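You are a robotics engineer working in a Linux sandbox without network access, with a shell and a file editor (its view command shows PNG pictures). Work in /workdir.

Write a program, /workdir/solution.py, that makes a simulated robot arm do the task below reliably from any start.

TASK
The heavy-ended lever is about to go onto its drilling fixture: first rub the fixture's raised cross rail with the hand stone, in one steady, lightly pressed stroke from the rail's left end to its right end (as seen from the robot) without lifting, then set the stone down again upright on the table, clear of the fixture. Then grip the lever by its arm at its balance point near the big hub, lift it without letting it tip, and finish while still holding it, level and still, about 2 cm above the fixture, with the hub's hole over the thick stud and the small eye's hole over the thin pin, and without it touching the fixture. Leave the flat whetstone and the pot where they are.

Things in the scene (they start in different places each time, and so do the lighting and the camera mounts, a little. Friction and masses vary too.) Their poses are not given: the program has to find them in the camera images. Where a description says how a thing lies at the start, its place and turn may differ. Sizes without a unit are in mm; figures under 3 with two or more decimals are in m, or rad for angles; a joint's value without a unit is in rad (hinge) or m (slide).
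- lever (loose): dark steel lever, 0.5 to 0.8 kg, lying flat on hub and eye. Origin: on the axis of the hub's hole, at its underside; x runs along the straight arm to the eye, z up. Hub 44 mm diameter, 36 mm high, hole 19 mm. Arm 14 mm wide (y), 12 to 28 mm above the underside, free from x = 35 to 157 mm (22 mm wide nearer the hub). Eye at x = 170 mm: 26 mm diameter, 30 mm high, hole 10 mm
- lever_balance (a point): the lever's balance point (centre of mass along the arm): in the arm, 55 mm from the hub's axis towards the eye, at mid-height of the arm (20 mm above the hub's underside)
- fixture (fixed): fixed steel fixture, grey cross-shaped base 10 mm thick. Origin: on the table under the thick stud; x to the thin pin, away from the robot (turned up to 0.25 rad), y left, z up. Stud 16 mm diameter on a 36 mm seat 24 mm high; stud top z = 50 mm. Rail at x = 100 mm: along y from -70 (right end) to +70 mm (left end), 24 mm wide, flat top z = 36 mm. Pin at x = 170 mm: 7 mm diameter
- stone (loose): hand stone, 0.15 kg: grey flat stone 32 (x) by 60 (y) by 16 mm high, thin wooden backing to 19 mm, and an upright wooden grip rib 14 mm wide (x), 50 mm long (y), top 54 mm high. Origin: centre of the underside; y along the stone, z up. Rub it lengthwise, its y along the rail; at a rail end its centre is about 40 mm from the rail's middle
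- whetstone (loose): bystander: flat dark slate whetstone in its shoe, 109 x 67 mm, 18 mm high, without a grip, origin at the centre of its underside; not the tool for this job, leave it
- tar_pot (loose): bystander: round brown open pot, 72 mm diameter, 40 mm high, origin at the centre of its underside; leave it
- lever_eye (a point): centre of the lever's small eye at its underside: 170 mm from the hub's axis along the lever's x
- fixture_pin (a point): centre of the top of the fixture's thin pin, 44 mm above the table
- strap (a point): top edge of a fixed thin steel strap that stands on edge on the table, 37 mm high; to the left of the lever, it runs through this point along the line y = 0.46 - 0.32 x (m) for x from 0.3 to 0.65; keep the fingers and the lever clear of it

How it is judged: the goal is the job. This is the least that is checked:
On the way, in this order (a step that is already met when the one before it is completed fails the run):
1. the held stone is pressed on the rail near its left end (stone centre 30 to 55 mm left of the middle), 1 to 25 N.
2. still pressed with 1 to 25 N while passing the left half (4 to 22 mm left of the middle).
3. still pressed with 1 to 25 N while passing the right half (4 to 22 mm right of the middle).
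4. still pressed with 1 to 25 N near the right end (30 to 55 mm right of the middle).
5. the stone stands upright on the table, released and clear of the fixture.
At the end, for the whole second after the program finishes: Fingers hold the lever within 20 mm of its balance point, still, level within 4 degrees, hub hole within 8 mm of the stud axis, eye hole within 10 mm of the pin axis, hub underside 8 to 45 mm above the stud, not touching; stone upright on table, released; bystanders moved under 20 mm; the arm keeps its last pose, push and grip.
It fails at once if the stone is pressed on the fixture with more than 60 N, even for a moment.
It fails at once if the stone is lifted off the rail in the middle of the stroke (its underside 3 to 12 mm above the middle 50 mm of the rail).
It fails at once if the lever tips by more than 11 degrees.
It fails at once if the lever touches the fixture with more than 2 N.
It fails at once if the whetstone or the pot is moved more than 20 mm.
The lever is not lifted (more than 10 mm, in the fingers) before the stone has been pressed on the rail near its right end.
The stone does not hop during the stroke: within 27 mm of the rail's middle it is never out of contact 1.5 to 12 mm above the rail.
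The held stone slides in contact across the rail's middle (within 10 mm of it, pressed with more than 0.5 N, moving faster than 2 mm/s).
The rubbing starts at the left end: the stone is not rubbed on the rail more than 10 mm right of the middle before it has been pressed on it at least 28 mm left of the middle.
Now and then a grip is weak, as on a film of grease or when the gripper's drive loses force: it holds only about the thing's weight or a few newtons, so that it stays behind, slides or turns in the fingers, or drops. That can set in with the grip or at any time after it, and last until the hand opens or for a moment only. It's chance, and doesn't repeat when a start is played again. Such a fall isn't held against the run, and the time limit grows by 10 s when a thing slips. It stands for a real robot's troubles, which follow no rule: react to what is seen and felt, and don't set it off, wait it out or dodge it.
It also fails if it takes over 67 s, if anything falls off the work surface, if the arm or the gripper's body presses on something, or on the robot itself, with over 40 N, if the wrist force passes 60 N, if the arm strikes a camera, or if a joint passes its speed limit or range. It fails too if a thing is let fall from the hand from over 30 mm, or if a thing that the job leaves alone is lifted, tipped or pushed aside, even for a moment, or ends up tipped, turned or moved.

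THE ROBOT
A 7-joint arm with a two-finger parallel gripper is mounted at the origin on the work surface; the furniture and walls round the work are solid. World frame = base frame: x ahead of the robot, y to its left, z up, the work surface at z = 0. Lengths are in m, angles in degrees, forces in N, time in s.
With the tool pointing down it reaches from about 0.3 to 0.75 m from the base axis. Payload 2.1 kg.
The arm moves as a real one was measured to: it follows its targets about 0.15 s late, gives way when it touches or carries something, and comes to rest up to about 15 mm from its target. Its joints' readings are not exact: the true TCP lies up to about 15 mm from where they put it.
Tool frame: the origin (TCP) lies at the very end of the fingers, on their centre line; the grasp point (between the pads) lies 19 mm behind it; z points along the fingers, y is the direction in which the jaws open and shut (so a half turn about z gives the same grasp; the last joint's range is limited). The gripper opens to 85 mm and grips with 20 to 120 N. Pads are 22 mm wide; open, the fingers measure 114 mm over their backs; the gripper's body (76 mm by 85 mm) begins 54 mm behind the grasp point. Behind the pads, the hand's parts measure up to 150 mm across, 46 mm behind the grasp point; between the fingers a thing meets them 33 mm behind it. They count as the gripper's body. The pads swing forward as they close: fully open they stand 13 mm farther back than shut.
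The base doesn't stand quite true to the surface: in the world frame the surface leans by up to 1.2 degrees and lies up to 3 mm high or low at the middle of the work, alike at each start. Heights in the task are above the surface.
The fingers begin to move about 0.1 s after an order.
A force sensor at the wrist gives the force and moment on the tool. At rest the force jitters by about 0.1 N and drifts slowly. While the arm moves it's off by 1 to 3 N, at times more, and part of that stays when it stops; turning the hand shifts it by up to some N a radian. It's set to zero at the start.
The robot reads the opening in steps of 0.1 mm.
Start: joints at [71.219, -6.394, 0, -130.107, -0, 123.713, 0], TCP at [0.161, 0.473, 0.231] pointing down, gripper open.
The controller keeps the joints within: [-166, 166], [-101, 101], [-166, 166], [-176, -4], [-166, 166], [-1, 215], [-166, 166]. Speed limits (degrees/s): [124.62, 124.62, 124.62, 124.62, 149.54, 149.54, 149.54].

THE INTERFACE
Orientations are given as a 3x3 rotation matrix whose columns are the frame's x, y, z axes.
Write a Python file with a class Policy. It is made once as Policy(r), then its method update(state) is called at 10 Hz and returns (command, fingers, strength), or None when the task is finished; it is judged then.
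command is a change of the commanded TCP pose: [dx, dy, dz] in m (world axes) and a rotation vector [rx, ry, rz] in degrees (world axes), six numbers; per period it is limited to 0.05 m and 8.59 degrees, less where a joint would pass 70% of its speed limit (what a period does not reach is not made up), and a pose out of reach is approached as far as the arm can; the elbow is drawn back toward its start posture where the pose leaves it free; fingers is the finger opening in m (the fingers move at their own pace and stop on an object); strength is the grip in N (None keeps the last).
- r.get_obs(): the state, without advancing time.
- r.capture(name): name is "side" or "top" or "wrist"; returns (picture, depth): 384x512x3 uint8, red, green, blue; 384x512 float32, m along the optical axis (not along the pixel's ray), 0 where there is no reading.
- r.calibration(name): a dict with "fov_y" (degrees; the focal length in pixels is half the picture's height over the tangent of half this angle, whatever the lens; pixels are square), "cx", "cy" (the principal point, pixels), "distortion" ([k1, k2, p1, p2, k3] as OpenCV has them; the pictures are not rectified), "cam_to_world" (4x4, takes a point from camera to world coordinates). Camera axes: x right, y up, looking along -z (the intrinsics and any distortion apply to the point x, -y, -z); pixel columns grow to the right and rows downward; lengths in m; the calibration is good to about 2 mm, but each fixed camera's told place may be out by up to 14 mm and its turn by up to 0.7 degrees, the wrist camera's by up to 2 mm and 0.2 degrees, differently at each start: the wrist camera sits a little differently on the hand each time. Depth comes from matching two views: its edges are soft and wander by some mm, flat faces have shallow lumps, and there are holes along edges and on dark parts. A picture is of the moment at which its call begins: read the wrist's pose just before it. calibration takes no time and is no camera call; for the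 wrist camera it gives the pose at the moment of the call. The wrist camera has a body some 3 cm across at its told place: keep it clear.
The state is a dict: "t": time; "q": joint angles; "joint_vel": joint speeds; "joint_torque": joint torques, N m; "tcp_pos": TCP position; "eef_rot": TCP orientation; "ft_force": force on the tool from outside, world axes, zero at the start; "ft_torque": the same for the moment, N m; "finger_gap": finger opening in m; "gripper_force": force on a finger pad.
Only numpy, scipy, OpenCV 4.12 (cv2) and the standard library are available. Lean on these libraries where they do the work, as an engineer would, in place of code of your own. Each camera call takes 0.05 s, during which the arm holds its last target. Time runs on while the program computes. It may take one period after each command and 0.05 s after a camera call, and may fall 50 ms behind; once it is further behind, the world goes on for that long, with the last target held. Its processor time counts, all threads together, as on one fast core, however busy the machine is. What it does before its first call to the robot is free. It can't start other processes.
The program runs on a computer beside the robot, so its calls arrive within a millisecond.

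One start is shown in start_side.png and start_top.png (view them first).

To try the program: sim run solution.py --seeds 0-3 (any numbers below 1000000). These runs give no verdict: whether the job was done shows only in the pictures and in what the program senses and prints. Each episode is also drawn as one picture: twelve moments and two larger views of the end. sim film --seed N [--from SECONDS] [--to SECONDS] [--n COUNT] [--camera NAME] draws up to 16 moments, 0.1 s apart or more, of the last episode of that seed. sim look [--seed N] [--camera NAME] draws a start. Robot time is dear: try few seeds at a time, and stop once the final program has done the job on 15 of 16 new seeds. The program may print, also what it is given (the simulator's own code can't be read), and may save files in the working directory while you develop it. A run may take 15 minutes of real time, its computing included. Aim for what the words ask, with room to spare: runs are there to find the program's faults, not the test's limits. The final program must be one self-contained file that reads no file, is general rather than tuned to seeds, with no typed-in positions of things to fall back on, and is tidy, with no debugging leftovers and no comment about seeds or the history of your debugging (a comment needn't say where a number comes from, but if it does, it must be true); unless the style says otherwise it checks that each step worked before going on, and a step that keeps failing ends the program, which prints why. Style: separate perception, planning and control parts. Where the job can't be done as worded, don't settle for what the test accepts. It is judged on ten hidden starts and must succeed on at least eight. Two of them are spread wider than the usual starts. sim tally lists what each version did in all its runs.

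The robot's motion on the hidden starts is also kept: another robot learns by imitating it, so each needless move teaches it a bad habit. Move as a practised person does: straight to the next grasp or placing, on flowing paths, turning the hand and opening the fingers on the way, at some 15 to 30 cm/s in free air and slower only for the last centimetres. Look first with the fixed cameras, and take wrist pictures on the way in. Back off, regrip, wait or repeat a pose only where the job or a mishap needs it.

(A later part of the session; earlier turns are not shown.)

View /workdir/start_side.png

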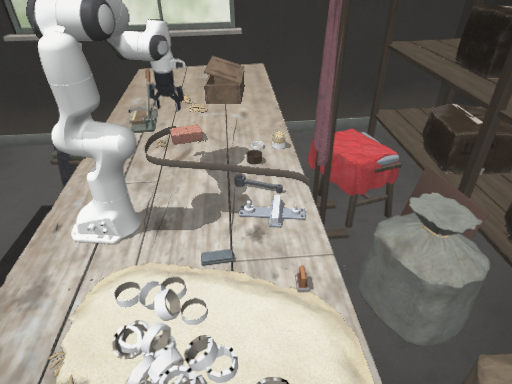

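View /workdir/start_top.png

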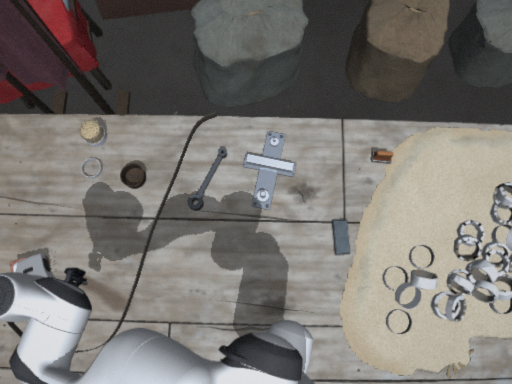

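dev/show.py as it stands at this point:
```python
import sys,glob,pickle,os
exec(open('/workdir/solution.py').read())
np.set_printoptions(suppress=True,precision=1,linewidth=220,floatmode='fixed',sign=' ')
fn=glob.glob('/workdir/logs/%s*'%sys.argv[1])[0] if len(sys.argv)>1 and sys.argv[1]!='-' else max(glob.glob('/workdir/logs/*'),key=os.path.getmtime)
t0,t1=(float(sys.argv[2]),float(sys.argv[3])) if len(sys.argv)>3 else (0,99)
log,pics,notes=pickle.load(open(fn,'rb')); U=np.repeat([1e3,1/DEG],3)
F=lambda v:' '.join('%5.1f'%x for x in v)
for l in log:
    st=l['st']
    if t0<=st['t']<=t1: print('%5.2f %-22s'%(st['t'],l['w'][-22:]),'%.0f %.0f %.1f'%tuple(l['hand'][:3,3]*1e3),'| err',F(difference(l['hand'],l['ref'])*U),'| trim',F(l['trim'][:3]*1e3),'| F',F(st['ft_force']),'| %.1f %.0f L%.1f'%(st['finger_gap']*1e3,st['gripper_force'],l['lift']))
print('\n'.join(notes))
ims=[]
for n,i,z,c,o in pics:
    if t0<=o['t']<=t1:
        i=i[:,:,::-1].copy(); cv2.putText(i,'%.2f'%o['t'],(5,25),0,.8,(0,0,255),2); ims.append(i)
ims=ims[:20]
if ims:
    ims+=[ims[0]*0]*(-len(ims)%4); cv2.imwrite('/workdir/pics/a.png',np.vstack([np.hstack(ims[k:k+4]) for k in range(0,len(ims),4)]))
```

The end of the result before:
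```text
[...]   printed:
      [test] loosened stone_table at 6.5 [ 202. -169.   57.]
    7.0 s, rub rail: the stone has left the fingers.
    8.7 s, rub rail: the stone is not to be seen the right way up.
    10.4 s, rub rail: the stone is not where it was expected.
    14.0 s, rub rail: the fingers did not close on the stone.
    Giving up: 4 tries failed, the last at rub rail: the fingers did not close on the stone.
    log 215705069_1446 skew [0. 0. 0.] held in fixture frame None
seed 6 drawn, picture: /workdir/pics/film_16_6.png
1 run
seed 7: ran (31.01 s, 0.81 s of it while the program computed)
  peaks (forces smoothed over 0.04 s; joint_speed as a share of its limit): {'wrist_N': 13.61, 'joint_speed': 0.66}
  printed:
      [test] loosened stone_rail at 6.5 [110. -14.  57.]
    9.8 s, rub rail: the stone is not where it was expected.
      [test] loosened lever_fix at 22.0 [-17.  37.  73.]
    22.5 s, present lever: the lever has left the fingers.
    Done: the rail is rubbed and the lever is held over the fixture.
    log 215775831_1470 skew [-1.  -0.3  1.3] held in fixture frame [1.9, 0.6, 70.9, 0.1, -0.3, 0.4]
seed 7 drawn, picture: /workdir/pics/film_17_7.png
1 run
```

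```bash
cd /workdir; python3 dev/show.py 215661452 4.8 12 | cut -c1-160; cp pics/a.png pics/b.png; python3 dev/show.py 215705069 6.3 15 | cut -c1-160 | grep fit;  cp pics/a.png pics/c.png; python3 dev/show.py 215775831 6.3 31 | cut -c1-160 | grep fit
```

View /workdir/pics/b.png

View /workdir/pics/c.png

View /workdir/pics/a.png

```text
 4.84 ail/pick/close_fingers 515 -253 31.9 | err  -0.3  -0.2  -2.8   0.4   0.2   0.1 | trim   2.1  -0.8   0.9 | F   0.3   0.4   0.1 | 38.0 0 L0.0
 4.94 ail/pick/close_fingers 515 -253 32.0 | err   0.2  -0.6  -2.7   0.4   0.0   0.1 | trim   2.1  -0.7   1.3 | F   0.2  -0.0  -0.1 | 38.0 0 L0.0
 5.04 ail/pick/close_fingers 515 -254 33.1 | err   0.3  -1.3  -1.6   0.0   0.1   0.2 | trim   2.0  -0.5   1.6 | F   0.7   0.5  -0.3 | 24.7 0 L0.0
 5.14 ub_rail/lift/run_until 516 -254 34.5 | err   0.9  -1.1  -0.2  -0.2   0.2   0.2 | trim   1.9  -0.4   1.6 | F   1.0  -0.1  -0.5 | 12.9 78 L1.5
 5.29 ub_rail/lift/run_until 516 -253 34.2 | err   1.0  -0.4  -0.5  -0.0   0.2   0.1 | trim   1.8  -0.3   1.7 | F   0.4  -0.2  -1.5 | 12.9 78 L1.5
 5.39 ub_rail/lift/run_until 517 -252 35.3 | err   1.9   0.1  -0.5   0.3  -0.1  -0.0 | trim   1.7  -0.3   1.7 | F   0.5   0.8  -1.4 | 15.5 0 L1.5
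 5.49 ub_rail/lift/run_until 518 -254 40.4 | err   3.1  -1.8  -0.2  -0.0  -0.3   0.2 | trim   1.6  -0.3   1.7 | F   0.0   0.1  -1.3 | 15.5 0 L1.5
 5.59 /lower_onto/touch_down 519 -255 55.2 | err   3.9  -2.4  -0.3  -0.4  -0.2   0.2 | trim   1.4  -0.2   1.7 | F   1.0   0.5  -1.4 | 15.5 0 L1.5
 5.74 /lower_onto/touch_down 519 -254 66.7 | err   4.3  -1.8  -0.9  -0.3  -0.3   0.2 | trim   1.1  -0.0   1.8 | F   0.6   1.0   0.5 | 15.5 0 L1.5
 5.84 /lower_onto/touch_down 519 -254 74.7 | err   3.9  -1.7  -1.5  -0.2  -0.4   0.2 | trim   0.7   0.1   1.9 | F   0.5  -0.0   1.6 | 15.5 0 L1.5
 5.94 /lower_onto/touch_down 518 -254 77.2 | err   2.4  -1.2  -0.0  -0.1  -0.3   0.1 | trim   0.6   0.2   1.9 | F   0.1   0.0   1.4 | 15.5 0 L1.5
 6.04 er/let_go/open_fingers 515 -252 72.3 | err  -0.2   1.1   1.6   0.3  -0.1   0.1 | trim   0.6   0.1   1.9 | F   0.9  -0.3   0.7 | 2.1 0 L0.0
 6.14 er/let_go/open_fingers 515 -252 64.6 | err  -0.2   1.5   4.1   0.4  -0.2  -0.0 | trim   0.6   0.1   1.7 | F -14.4   5.2  36.9 | -0.0 20 L0.0
 6.24 er/let_go/open_fingers 517 -253 66.1 | err   1.6   1.1  15.3   0.6  -0.7  -0.2 | trim   0.5  -0.0   0.4 | F  -2.7   1.2  15.3 | 13.3 7 L0.0
 6.34 cover/settle/run_until 518 -254 66.7 | err   3.3   0.4  22.3   0.6  -1.0  -0.3 | trim   0.1  -0.1  -2.6 | F  -1.4   0.1  17.2 | 28.3 8 L0.0
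 6.44 attempt/recover/settle 522 -257 65.1 | err   6.5  -1.5  23.5   0.3  -1.7  -0.3 | trim  -1.0   0.2  -6.2 | F   1.3  -1.0  19.4 | 37.9 9 L0.0
 6.54 attempt/recover/settle 526 -260 64.0 | err  10.7  -4.7  22.6  -0.5  -2.3   0.1 | trim  -2.7   0.9  -9.9 | F   3.8  -1.6  20.7 | 38.0 10 L0.0
 6.64 attempt/recover/settle 529 -262 62.6 | err  14.3  -7.1  21.2  -1.3  -2.8   0.2 | trim  -5.0   2.0 -10.0 | F   5.8  -2.6  23.6 | 38.0 11 L0.0
 6.74 attempt/recover/settle 530 -263 59.8 | err  15.0  -7.5  18.4  -1.4  -2.7   0.1 | trim  -7.4   3.2 -10.0 | F   3.8  -3.6   9.3 | 38.0 2 L0.0
 6.84 attempt/rub_rail/pick  519 -257 43.8 | err   4.2  -1.8   2.5  -0.3  -0.7   0.1 | trim  -8.0   3.5 -10.0 | F   1.9  -6.0  32.7 | 38.0 19 L0.0
 6.99 attempt/rub_rail/pick  519 -257 43.6 | err   4.0  -1.8   2.3   0.1  -0.8  -0.1 | trim  -8.4   3.7 -10.0 | F   4.2  -1.7  15.7 | 38.0 8 L0.0
 7.09 attempt/rub_rail/pick  519 -257 43.9 | err   3.6  -1.7   2.3   0.0  -0.5  -0.0 | trim  -8.6   3.8 -10.0 | F   4.0  -0.6  13.0 | 38.0 6 L0.0
 7.19 attempt/rub_rail/pick  517 -255 44.4 | err   1.8  -0.6   1.6  -0.1   0.1  -0.1 | trim  -8.7   3.8 -10.0 | F   3.5   1.0  12.1 | 38.0 6 L0.0
 7.29 attempt/rub_rail/pick  515 -254 45.8 | err   0.9  -0.0  -1.3  -0.4   0.3  -0.1 | trim  -8.7   3.8 -10.0 | F   3.3   0.8  11.2 | 38.0 6 L0.0
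 7.44 attempt/rub_rail/pick  514 -252 46.9 | err  -0.4   0.7  -4.4  -0.2   0.7  -0.0 | trim  -8.7   3.8  -9.9 | F   2.7   0.5   7.3 | 38.0 3 L0.0
 7.54 attempt/rub_rail/pick  513 -253 48.2 | err   0.2  -1.6  -7.7  -0.4   0.9  -0.0 | trim  -8.7   3.8  -9.9 | F   2.3   0.8   8.1 | 38.0 4 L0.0
 7.64 attempt/rub_rail/pick  510 -251 50.1 | err  -0.4  -2.3 -10.3  -0.3   1.6   0.0 | trim  -8.7   3.9  -9.5 | F   1.2   1.8   6.3 | 38.0 3 L0.0
 7.74 attempt/rub_rail/pick  505 -246 50.8 | err  -4.5   1.3 -12.8   0.4   2.7   0.1 | trim  -8.2   3.8  -8.1 | F  -0.6   1.7   1.3 | 38.0 1 L0.0
 7.84 t/rub_rail/pick/settle 501 -244 51.2 | err  -7.8   2.9 -13.9   0.7   2.8   0.1 | trim  -7.0   3.4  -6.0 | F  -1.0   0.9  -0.6 | 38.0 0 L0.0
 7.94 t/rub_rail/pick/settle 500 -243 52.1 | err  -8.4   3.1 -13.3   0.7   2.8   0.1 | trim  -5.7   2.9  -3.9 | F  -0.3   1.1  -1.1 | 38.0 0 L0.0
 8.04 t/rub_rail/pick/settle 501 -244 54.1 | err  -7.4   2.3 -11.3   0.7   2.5   0.0 | trim  -4.5   2.5  -2.1 | F  -0.2   1.5  -0.8 | 38.0 0 L0.0
 8.14 t/rub_rail/pick/settle 502 -245 56.7 | err  -6.3   1.1  -8.8   0.7   2.1  -0.1 | trim  -3.5   2.3  -0.7 | F  -0.1   0.8  -1.0 | 38.0 0 L0.0
 8.24 t/rub_rail/pick/settle 503 -246 59.0 | err  -5.3   0.2  -6.4   0.6   1.6  -0.2 | trim  -2.7   2.3   0.3 | F  -0.7   0.7  -0.9 | 38.0 0 L0.0
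 8.34 t/rub_rail/pick/settle 504 -246 60.8 | err  -4.3   0.1  -4.6   0.5   1.3  -0.1 | trim  -2.0   2.3   1.1 | F  -0.6   1.4  -0.8 | 38.0 0 L0.0
 8.44 ail/pick/close_fingers 505 -246 62.0 | err  -3.5   0.1  -3.4   0.4   1.0  -0.1 | trim  -1.4   2.2   1.6 | F  -0.5   1.0  -0.9 | 38.0 0 L0.0
 8.54 ail/pick/close_fingers 506 -246 62.8 | err  -2.9   0.1  -2.6   0.3   0.8   0.0 | trim  -1.0   2.2   2.0 | F  -0.6   1.3  -0.8 | 38.0 0 L0.0
 8.64 ail/pick/close_fingers 506 -246 63.3 | err  -2.2   0.0  -2.1   0.3   0.6   0.0 | trim  -0.6   2.2   2.4 | F  -0.6   1.1  -1.0 | 24.7 0 L0.0
 8.74 ail/pick/close_fingers 507 -246 63.7 | err  -1.6   0.0  -1.7   0.2   0.4   0.0 | trim  -0.3   2.2   2.6 | F  -0.4   0.9  -0.9 | 9.7 0 L0.0
 8.84 ail/pick/close_fingers 508 -246 64.1 | err  -1.0   0.1  -1.3   0.2   0.3  -0.0 | trim  -0.2   2.2   2.8 | F  -0.7   1.0  -0.9 | 0.1 0 L0.0
 8.94 er/let_go/open_fingers 508 -246 64.4 | err  -0.6   0.2  -1.0   0.2   0.2   0.0 | trim  -0.1   2.2   3.0 | F  -0.8   1.0  -0.7 | 0.0 0 L0.0
 9.04 er/let_go/open_fingers 508 -246 64.6 | err  -0.4   0.3  -0.8   0.1   0.2   0.1 | trim  -0.0   2.1   3.1 | F  -0.8   1.0  -0.9 | 0.0 0 L0.0
 9.14 er/let_go/open_fingers 508 -246 64.6 | err  -0.3   0.3  -0.8   0.1   0.2   0.1 | trim   0.0   2.1   3.3 | F  -0.7   0.8  -0.9 | 13.4 0 L0.0
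 9.24 empt/recover/run_until 508 -246 64.6 | err  -0.3   0.4  -0.8   0.1   0.2   0.1 | trim   0.1   2.0   3.4 | F  -0.9   1.0  -0.6 | 28.3 0 L0.0
 9.39 empt/recover/run_until 508 -246 64.6 | err  -0.2   0.5  -0.8   0.1   0.2   0.1 | trim   0.1   2.0   3.5 | F  -0.7   0.8  -0.7 | 38.0 0 L0.0
 9.49 empt/recover/run_until 509 -246 65.5 | err   0.2   0.4  -0.9   0.1   0.1   0.1 | trim   0.1   2.0   3.5 | F  -0.9   0.9  -1.3 | 38.0 0 L0.0
 9.59 empt/recover/run_until 511 -247 70.1 | err   2.0  -0.4  -0.5  -0.1  -0.3   0.1 | trim   0.0   2.0   3.5 | F  -1.2   0.5  -0.9 | 38.0 0 L0.0
 9.69 empt/recover/run_until 512 -247 78.2 | err   3.5  -1.0  -0.8  -0.3  -0.5   0.2 | trim  -0.1   2.0   3.6 | F  -0.4   0.9  -0.9 | 38.0 0 L0.0
 9.79 empt/recover/run_until 513 -247 89.5 | err   4.6  -1.1  -1.4  -0.3  -0.6   0.2 | trim  -0.2   2.0   3.6 | F  -0.3  -0.0  -1.3 | 38.0 0 L0.0
 9.89 empt/recover/run_until 514 -247 102.2 | err   5.0  -1.0  -1.5  -0.3  -0.6   0.2 | trim  -0.4   2.1   3.7 | F  -1.0   1.6  -0.0 | 38.0 0 L0.0
 9.99 empt/recover/run_until 513 -247 113.4 | err   4.3  -0.6  -1.0  -0.2  -0.6   0.1 | trim  -0.8   2.1   3.7 | F  -0.5   0.7  -0.2 | 38.0 0 L0.0
10.09 empt/recover/run_until 511 -246 120.7 | err   2.7   0.3  -0.5  -0.1  -0.5   0.1 | trim  -1.1   2.1   3.8 | F  -0.9   1.0   0.2 | 38.0 0 L0.0
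10.19                        510 -245 124.0 | err   1.2   1.8   0.1   0.0  -0.4   0.1 | trim  -1.1   2.1   3.8 | F  -0.8   1.1  -0.6 | 38.0 0 L0.0
0.00 fit fixture [427.4, -29.7, -5.8, -0.4, -0.8, -7.1] share 0.98 moved [-0.2, 2.9, 0.0, 0.0, 0.0, -2.1]
0.00 fit lever [404.3, 184.6, -7.8, -0.2, -0.8, -36.8] share 1.00 moved [0.4, 1.9, 0.0, 0.0, -0.0, -0.8]
0.00 fit stone [513.3, -245.4, -2.9, -1.1, 0.3, 146.3] share 0.99 moved [-1.9, 0.6, 0.0, -0.0, -0.0, -3.7]
3.74 fit stone [517.1, -252.2, 10.9, -1.1, -1.7, -32.9] share 0.98 moved [-0.3, 0.9, 0.0, -0.0, -0.0, 0.8]
4.19 fit stone [515.6, -253.1, 10.7, -1.1, -1.7, -33.2] share 0.99 moved [-0.7, -1.6, -0.0, -0.0, 0.0, -0.3]
5.14 fit stone INHAND share 1.00 moved [-1.4, 2.1, 0.4, 0.2, -0.0, -0.0]
5.59 fit stone INHAND share 0.51 moved [-5.1, 0.6, 1.4, 0.3, 0.0, -0.0]
6.84 fit stone [518.1, -253.6, 40.8, -5.0, -15.5, -35.0] share 0.81 moved [3.9, -1.4, -8.1, -0.3, -14.2, -2.1]
7.29 fit stone [516.2, -251.5, 43.2, -6.3, -21.8, -35.2] share 0.81 moved [-2.0, 0.6, 3.1, 0.6, -6.3, -0.5]
9.24 fit stone [516.1, -251.6, 41.8, 2.7, 8.8, -35.9] share 0.71 moved [-0.6, -0.1, -1.3, -0.9, 31.4, -0.2]
10.19 fit stone [531.2, -265.5, 10.7, -11.7, -49.7, -31.7] share 0.54 moved [25.3, -0.4, -0.8, 4.7, -48.3, 1.4]
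10.19 fit stone [535.0, -271.1, 8.5, -15.6, -51.3, -32.4] share 0.77 moved [2.4, -2.8, -6.1, -3.2, -2.6, 0.6]
10.19 fit stone [515.9, -254.8, 25.0, -7.4, -18.1, -35.4] share 0.40 moved [6.8, -1.8, 2.1, -2.1, -17.2, -8.9]
10.19 fit stone [515.3, -254.4, 25.4, -6.6, -16.7, -36.4] share 0.43 moved [-0.5, -0.0, 0.6, 0.2, 1.6, -1.0]
0.00 fit fixture [453.5, -128.8, 8.7, -0.8, -1.2, -3.1] share 0.99 moved [-1.3, -4.4, -0.0, 0.0, -0.0, 1.9]
0.00 fit lever [548.6, 108.7, 7.0, -0.5, -1.3, -31.7] share 1.00 moved [1.9, 1.5, 0.0, 0.0, -0.0, -1.7]
0.00 fit stone [641.0, -305.0, 15.0, -1.3, -0.7, 47.2] share 0.99 moved [0.1, -1.6, 0.0, 0.0, 0.0, 2.2]
4.05 fit stone [643.5, -314.3, 17.3, 0.3, -3.0, -131.3] share 0.98 moved [-0.9, -2.9, -0.0, -0.0, -0.0, 1.5]
4.50 fit stone [642.5, -315.3, 16.8, 0.2, -3.1, -130.5] share 1.00 moved [1.4, -0.2, 0.0, 0.0, 0.0, -3.2]
5.65 fit stone INHAND share 1.00 moved [-1.6, -2.1, 0.5, -0.0, -0.0, -0.0]
6.10 fit stone INHAND share 0.99 moved [-0.1, 0.2, 0.0, 0.4, 0.0, -0.0]
8.70 fit stone [564.8, -197.7, 8.6, -11.8, 31.2, 168.1] share 0.68 moved [-0.0, 1.7, -5.7, 18.5, 8.1, 3.5]
8.70 fit stone [564.8, -198.3, 9.0, -11.9, 32.9, 168.1] share 0.69 moved [-0.1, 0.7, 0.2, 1.1, 0.2, 0.4]
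8.70 fit stone [562.6, -184.2, 22.3, -7.7, 5.1, 176.4] share 0.60 moved [-1.7, -3.4, -3.6, 1.5, 3.3, -0.2]
8.70 fit stone [562.7, -184.4, 22.2, -7.9, 5.4, 176.3] share 0.66 moved [-0.0, 0.2, -0.1, 0.2, 0.1, -0.1]
8.70 fit stone [556.3, -124.1, 29.3, -3.3, 3.7, 178.0] share 0.64 moved [-12.5, 2.2, -6.5, 0.6, 0.5, 10.2]
8.70 fit stone [556.7, -125.2, 28.9, -3.5, 1.8, 179.5] share 0.71 moved [-0.4, 1.1, -0.4, -1.2, 0.1, 1.5]
8.70 fit stone [557.3, -131.7, 30.9, -21.2, -2.9, 178.3] share 0.74 moved [-13.5, 11.7, -17.2, -3.9, 11.8, 2.4]
8.70 fit stone [556.8, -136.7, 29.6, 10.1, 3.2, -179.5] share 0.69 moved [0.8, 5.1, -1.0, -0.2, -7.1, 0.5]
9.69 fit stone [563.3, -198.4, 12.7, -9.7, 37.4, 168.6] share 0.71 moved [1.1, 2.8, -1.6, 22.6, 7.2, 5.1]
9.69 fit stone [563.3, -198.5, 13.2, -9.5, 41.0, 168.1] share 0.74 moved [-0.0, 0.3, 0.4, 2.4, 0.1, 0.5]
9.69 fit stone [563.6, -186.5, 21.8, -12.1, 5.0, 174.0] share 0.65 moved [-0.8, -9.5, -4.1, 0.9, 6.4, 6.5]
9.69 fit stone [563.9, -185.0, 21.9, -12.8, 4.4, 175.1] share 0.72 moved [-0.2, -1.5, 0.1, -0.5, 0.4, 1.1]
9.69 fit stone [556.5, -130.8, 29.6, -7.5, 7.2, 176.8] share 0.74 moved [-16.4, 0.1, -6.5, 2.6, 3.5, 9.2]
9.69 fit stone [556.9, -133.9, 29.3, -10.0, 6.8, 176.4] share 0.74 moved [-0.5, 3.0, -0.6, -0.3, 1.6, -0.3]
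9.69 fit stone [557.2, -137.5, 30.3, -19.7, 0.4, 177.8] share 0.74 moved [-13.2, 9.5, -18.0, -1.8, 11.0, 1.8]
9.69 fit stone [557.2, -141.9, 29.9, -19.1, -1.5, 178.3] share 0.75 moved [-0.0, 4.4, -0.4, -1.2, -0.5, 0.2]
10.43 fit stone [557.3, -151.8, 27.2, -16.4, 10.6, 174.6] share 0.71 moved [0.4, 10.0, -2.5, 8.2, -1.4, -2.8]
10.68 fit stone [557.4, -145.4, 27.1, -2.5, 2.4, -173.5] share 0.71 moved [0.4, 3.6, -2.7, -1.3, -13.9, 7.0]
11.63 fit stone [459.9, -149.5, 5.2, -14.8, 2.5, 88.3] share 0.71 moved [-6.1, 7.5, -4.5, -4.1, 10.4, -27.3]
11.63 fit stone [460.2, -149.6, 5.2, -15.3, 2.8, 88.2] share 0.72 moved [-0.1, -0.3, 0.0, -0.1, 0.5, -0.1]
11.63 fit stone [460.3, -148.4, 11.7, -16.6, 14.2, 86.4] share 0.63 moved [-7.5, 11.9, -9.9, 4.2, 17.5, -28.3]
11.63 fit stone [461.0, -148.6, 11.5, -15.1, 15.7, 86.1] share 0.64 moved [-0.0, -0.6, -0.3, 1.9, -0.0, 0.0]
11.63 fit stone [557.4, -172.0, 27.7, 1.8, 10.6, -170.4] share 0.62 moved [-13.7, 16.9, -9.5, -9.1, 1.1, -8.0]
11.63 fit stone [559.0, -178.6, 25.8, 6.5, 13.6, -170.6] share 0.64 moved [-0.5, 6.9, -1.1, -1.8, 3.3, -0.3]
11.63 fit stone [552.7, -170.6, 38.3, -8.4, 24.0, 175.7] share 0.83 moved [-9.9, 14.6, -10.7, 14.0, 1.7, -19.5]
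11.63 fit stone [552.6, -178.4, 38.2, -8.4, 22.5, 175.8] share 0.81 moved [-0.1, 7.5, -2.2, -0.9, -0.0, -0.1]
12.42 fit stone [553.8, -179.3, 32.4, -11.8, 32.1, 171.7] share 0.81 moved [-0.6, -0.6, -5.9, 6.6, 2.1, -2.3]
12.87 fit stone [555.3, -176.7, 25.7, -12.5, 30.9, 174.1] share 0.78 moved [-0.4, -5.0, -5.4, -1.2, 0.7, 2.0]
0.00 fit fixture [475.4, 11.5, 3.0, -0.3, -1.5, -7.1] share 0.99 moved [-0.1, 4.1, -0.0, -0.0, -0.0, -2.1]
0.00 fit lever [424.1, 212.6, 0.2, -0.1, -1.6, -21.6] share 1.00 moved [-2.0, -1.0, 0.0, 0.0, -0.0, 2.4]
0.00 fit stone [589.2, -190.4, 7.4, -0.9, -1.3, 35.6] share 1.00 moved [1.9, 0.6, 0.0, -0.0, -0.0, 5.6]
3.62 fit stone [584.7, -199.2, 14.1, -1.9, -0.7, 38.3] share 0.99 moved [-0.8, -0.6, 0.0, 0.0, 0.0, 2.6]
4.08 fit stone [584.1, -199.8, 13.8, -2.0, -0.7, 39.3] share 0.99 moved [-0.9, -0.1, -0.0, -0.0, 0.0, 1.0]
5.03 fit stone INHAND share 1.00 moved [-0.2, 0.9, 1.1, -0.4, -0.0, 0.0]
5.47 fit stone INHAND share 0.99 moved [-0.2, -0.1, -0.0, -0.0, -0.0, 0.0]
6.53 fit stone INHAND share 0.99 moved [0.1, 0.1, 0.0, 0.1, 0.0, -0.0]
6.53 fit fixture [475.5, -1.2, 7.8, -1.3, -1.8, -5.8] share 0.97 moved [0.3, -0.7, -0.0, -0.0, 0.0, 1.4]
9.78 fit stone INHAND share 0.57 moved [-5.1, -6.9, -6.5, 0.7, 0.0, 0.0]
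10.03 fit stone [568.5, -56.0, 66.3, -0.1, -2.2, -8.9] share 0.53 moved [0.2, -7.1, -6.3, 0.2, -0.9, -1.8]
10.97 fit stone [473.0, -114.3, 9.2, 1.2, -1.1, -95.5] share 0.43 moved [-0.2, -7.7, -0.6, -0.1, 0.5, 1.6]
10.97 fit stone [474.8, -114.7, 9.3, 1.0, -1.2, -95.5] share 0.44 moved [0.3, 1.8, -0.0, -0.1, -0.3, 0.0]
10.97 fit stone [568.8, -60.5, 47.4, -0.4, -2.3, -5.5] share 0.93 moved [1.3, -1.2, 11.4, 0.1, -0.8, 1.6]
10.97 fit stone [568.8, -60.5, 47.4, -0.4, -2.3, -5.5] share 0.98 moved [0.0, -0.0, 0.0, 0.0, -0.0, 0.0]
10.97 fit stone [568.8, -60.5, 47.4, -0.4, -2.3, -5.6] share 0.96 moved [1.3, -1.3, -0.5, 0.1, -0.8, 1.5]
10.97 fit stone [568.8, -60.5, 47.4, -0.4, -2.3, -5.5] share 0.98 moved [0.0, -0.0, 0.0, 0.0, -0.0, 0.1]
11.44 fit stone [568.7, -60.3, 47.2, -0.5, -2.2, -5.9] share 0.98 moved [-0.1, 0.2, -0.1, -0.1, 0.1, -0.4]
12.29 fit stone INHAND share 0.99 moved [-0.1, 0.8, 0.1, 0.2, -0.0, -0.0]
13.44 fit stone INHAND share 0.99 moved [-0.1, -0.1, -0.1, -0.3, -0.0, -0.0]
14.59 fit stone INHAND share 1.00 moved [-0.1, 0.0, 0.1, 0.0, -0.0, 0.0]
16.74 fit stone [569.1, -173.3, 12.3, -1.0, -2.0, -7.2] share 0.98 moved [0.4, -0.2, 0.2, -0.4, -0.7, -0.3]
18.79 fit lever [430.3, 208.4, 6.2, 0.4, -2.0, -22.2] share 0.96 moved [-1.4, -0.8, 0.0, 0.0, -0.0, -0.7]
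19.34 fit lever [429.8, 208.7, 5.9, 0.5, -2.0, -22.4] share 0.97 moved [-0.6, 0.0, -0.0, -0.0, 0.0, -0.1]
20.29 fit lever INHAND share 0.98 moved [-0.8, -0.0, 0.1, -0.0, 0.1, -0.0]
20.84 fit lever INHAND share 0.98 moved [-0.1, 0.1, -0.0, -0.0, 0.0, 0.0]
21.89 fit lever INHAND share 0.99 moved [0.1, -0.2, 0.0, 0.0, 0.0, -0.0]
21.89 fit fixture [479.9, 6.2, 8.6, -0.1, -1.9, -7.2] share 0.97 moved [3.4, 3.9, -0.0, -0.0, 0.0, -0.1]
24.19 fit lever [436.7, -102.9, 1.8, 23.6, -0.3, 7.2] share 0.42 moved [0.0, 7.0, -6.4, 24.1, -0.8, -3.5]
24.19 fit lever [439.1, -101.7, -3.4, 19.7, -5.5, 6.2] share 0.50 moved [2.4, -1.3, -5.3, -4.2, -5.0, 0.1]
24.19 fit lever [469.6, 124.6, 9.8, -2.7, -9.5, -51.7] share 0.87 moved [4.4, -1.1, -9.8, 0.6, -7.9, 0.7]
24.19 fit lever [469.7, 124.6, 9.8, -2.8, -9.5, -51.7] share 0.87 moved [0.1, -0.0, -0.0, -0.1, -0.0, 0.0]
24.19 fit lever [551.5, 22.2, 49.9, 15.1, 16.8, -55.1] share 0.42 moved [-10.5, 8.7, 15.0, 6.4, 21.9, -12.5]
24.19 fit lever [552.1, 21.9, 50.6, 13.8, 17.0, -56.4] share 0.48 moved [0.3, 0.3, 0.8, -0.9, -0.4, -1.4]
24.19 fit lever [552.3, 21.4, 50.7, 14.1, 16.6, -56.2] share 0.46 moved [-12.3, 5.9, 3.8, 5.7, 21.3, -13.5]
24.19 fit lever [552.5, 21.5, 50.9, 14.2, 16.8, -56.6] share 0.47 moved [-0.0, 0.2, 0.2, 0.1, 0.2, -0.4]
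25.40 fit lever [470.9, 128.4, 10.6, -2.1, -9.4, -51.5] share 0.86 moved [-2.1, 3.4, 1.1, 0.6, 0.3, 0.1]
25.95 fit lever [470.5, 129.4, 10.3, -2.3, -9.2, -51.1] share 0.88 moved [-1.0, 0.3, -0.1, -0.2, 0.1, 0.5]
26.80 fit lever INHAND share 0.93 moved [-0.9, -0.3, 1.4, -0.0, 0.9, -0.0]
27.35 fit lever INHAND share 0.94 moved [-0.1, 0.1, -0.0, -0.0, 0.0, -0.0]
28.10 fit lever INHAND share 0.94 moved [0.0, 0.2, 0.0, 0.0, -0.0, -0.0]
28.10 fit fixture [479.1, 6.5, 8.9, -0.2, -1.8, -6.6] share 0.96 moved [-0.8, 0.2, 0.0, -0.0, -0.0, 0.6]
28.95 fit lever INHAND share 0.95 moved [-0.1, -0.1, -0.0, 0.0, -0.0, -0.0]
28.95 fit fixture [477.8, 5.3, 8.6, -0.2, -1.9, -7.1] share 0.93 moved [-1.1, -1.3, 0.0, 0.0, 0.0, -0.6]
29.60 fit lever INHAND share 0.93 moved [0.2, 0.0, -0.1, 0.0, -0.1, 0.0]
29.60 fit fixture [477.7, 4.9, 8.6, -0.3, -1.8, -7.1] share 0.95 moved [-0.0, -0.4, 0.0, -0.0, 0.0, 0.1]
```

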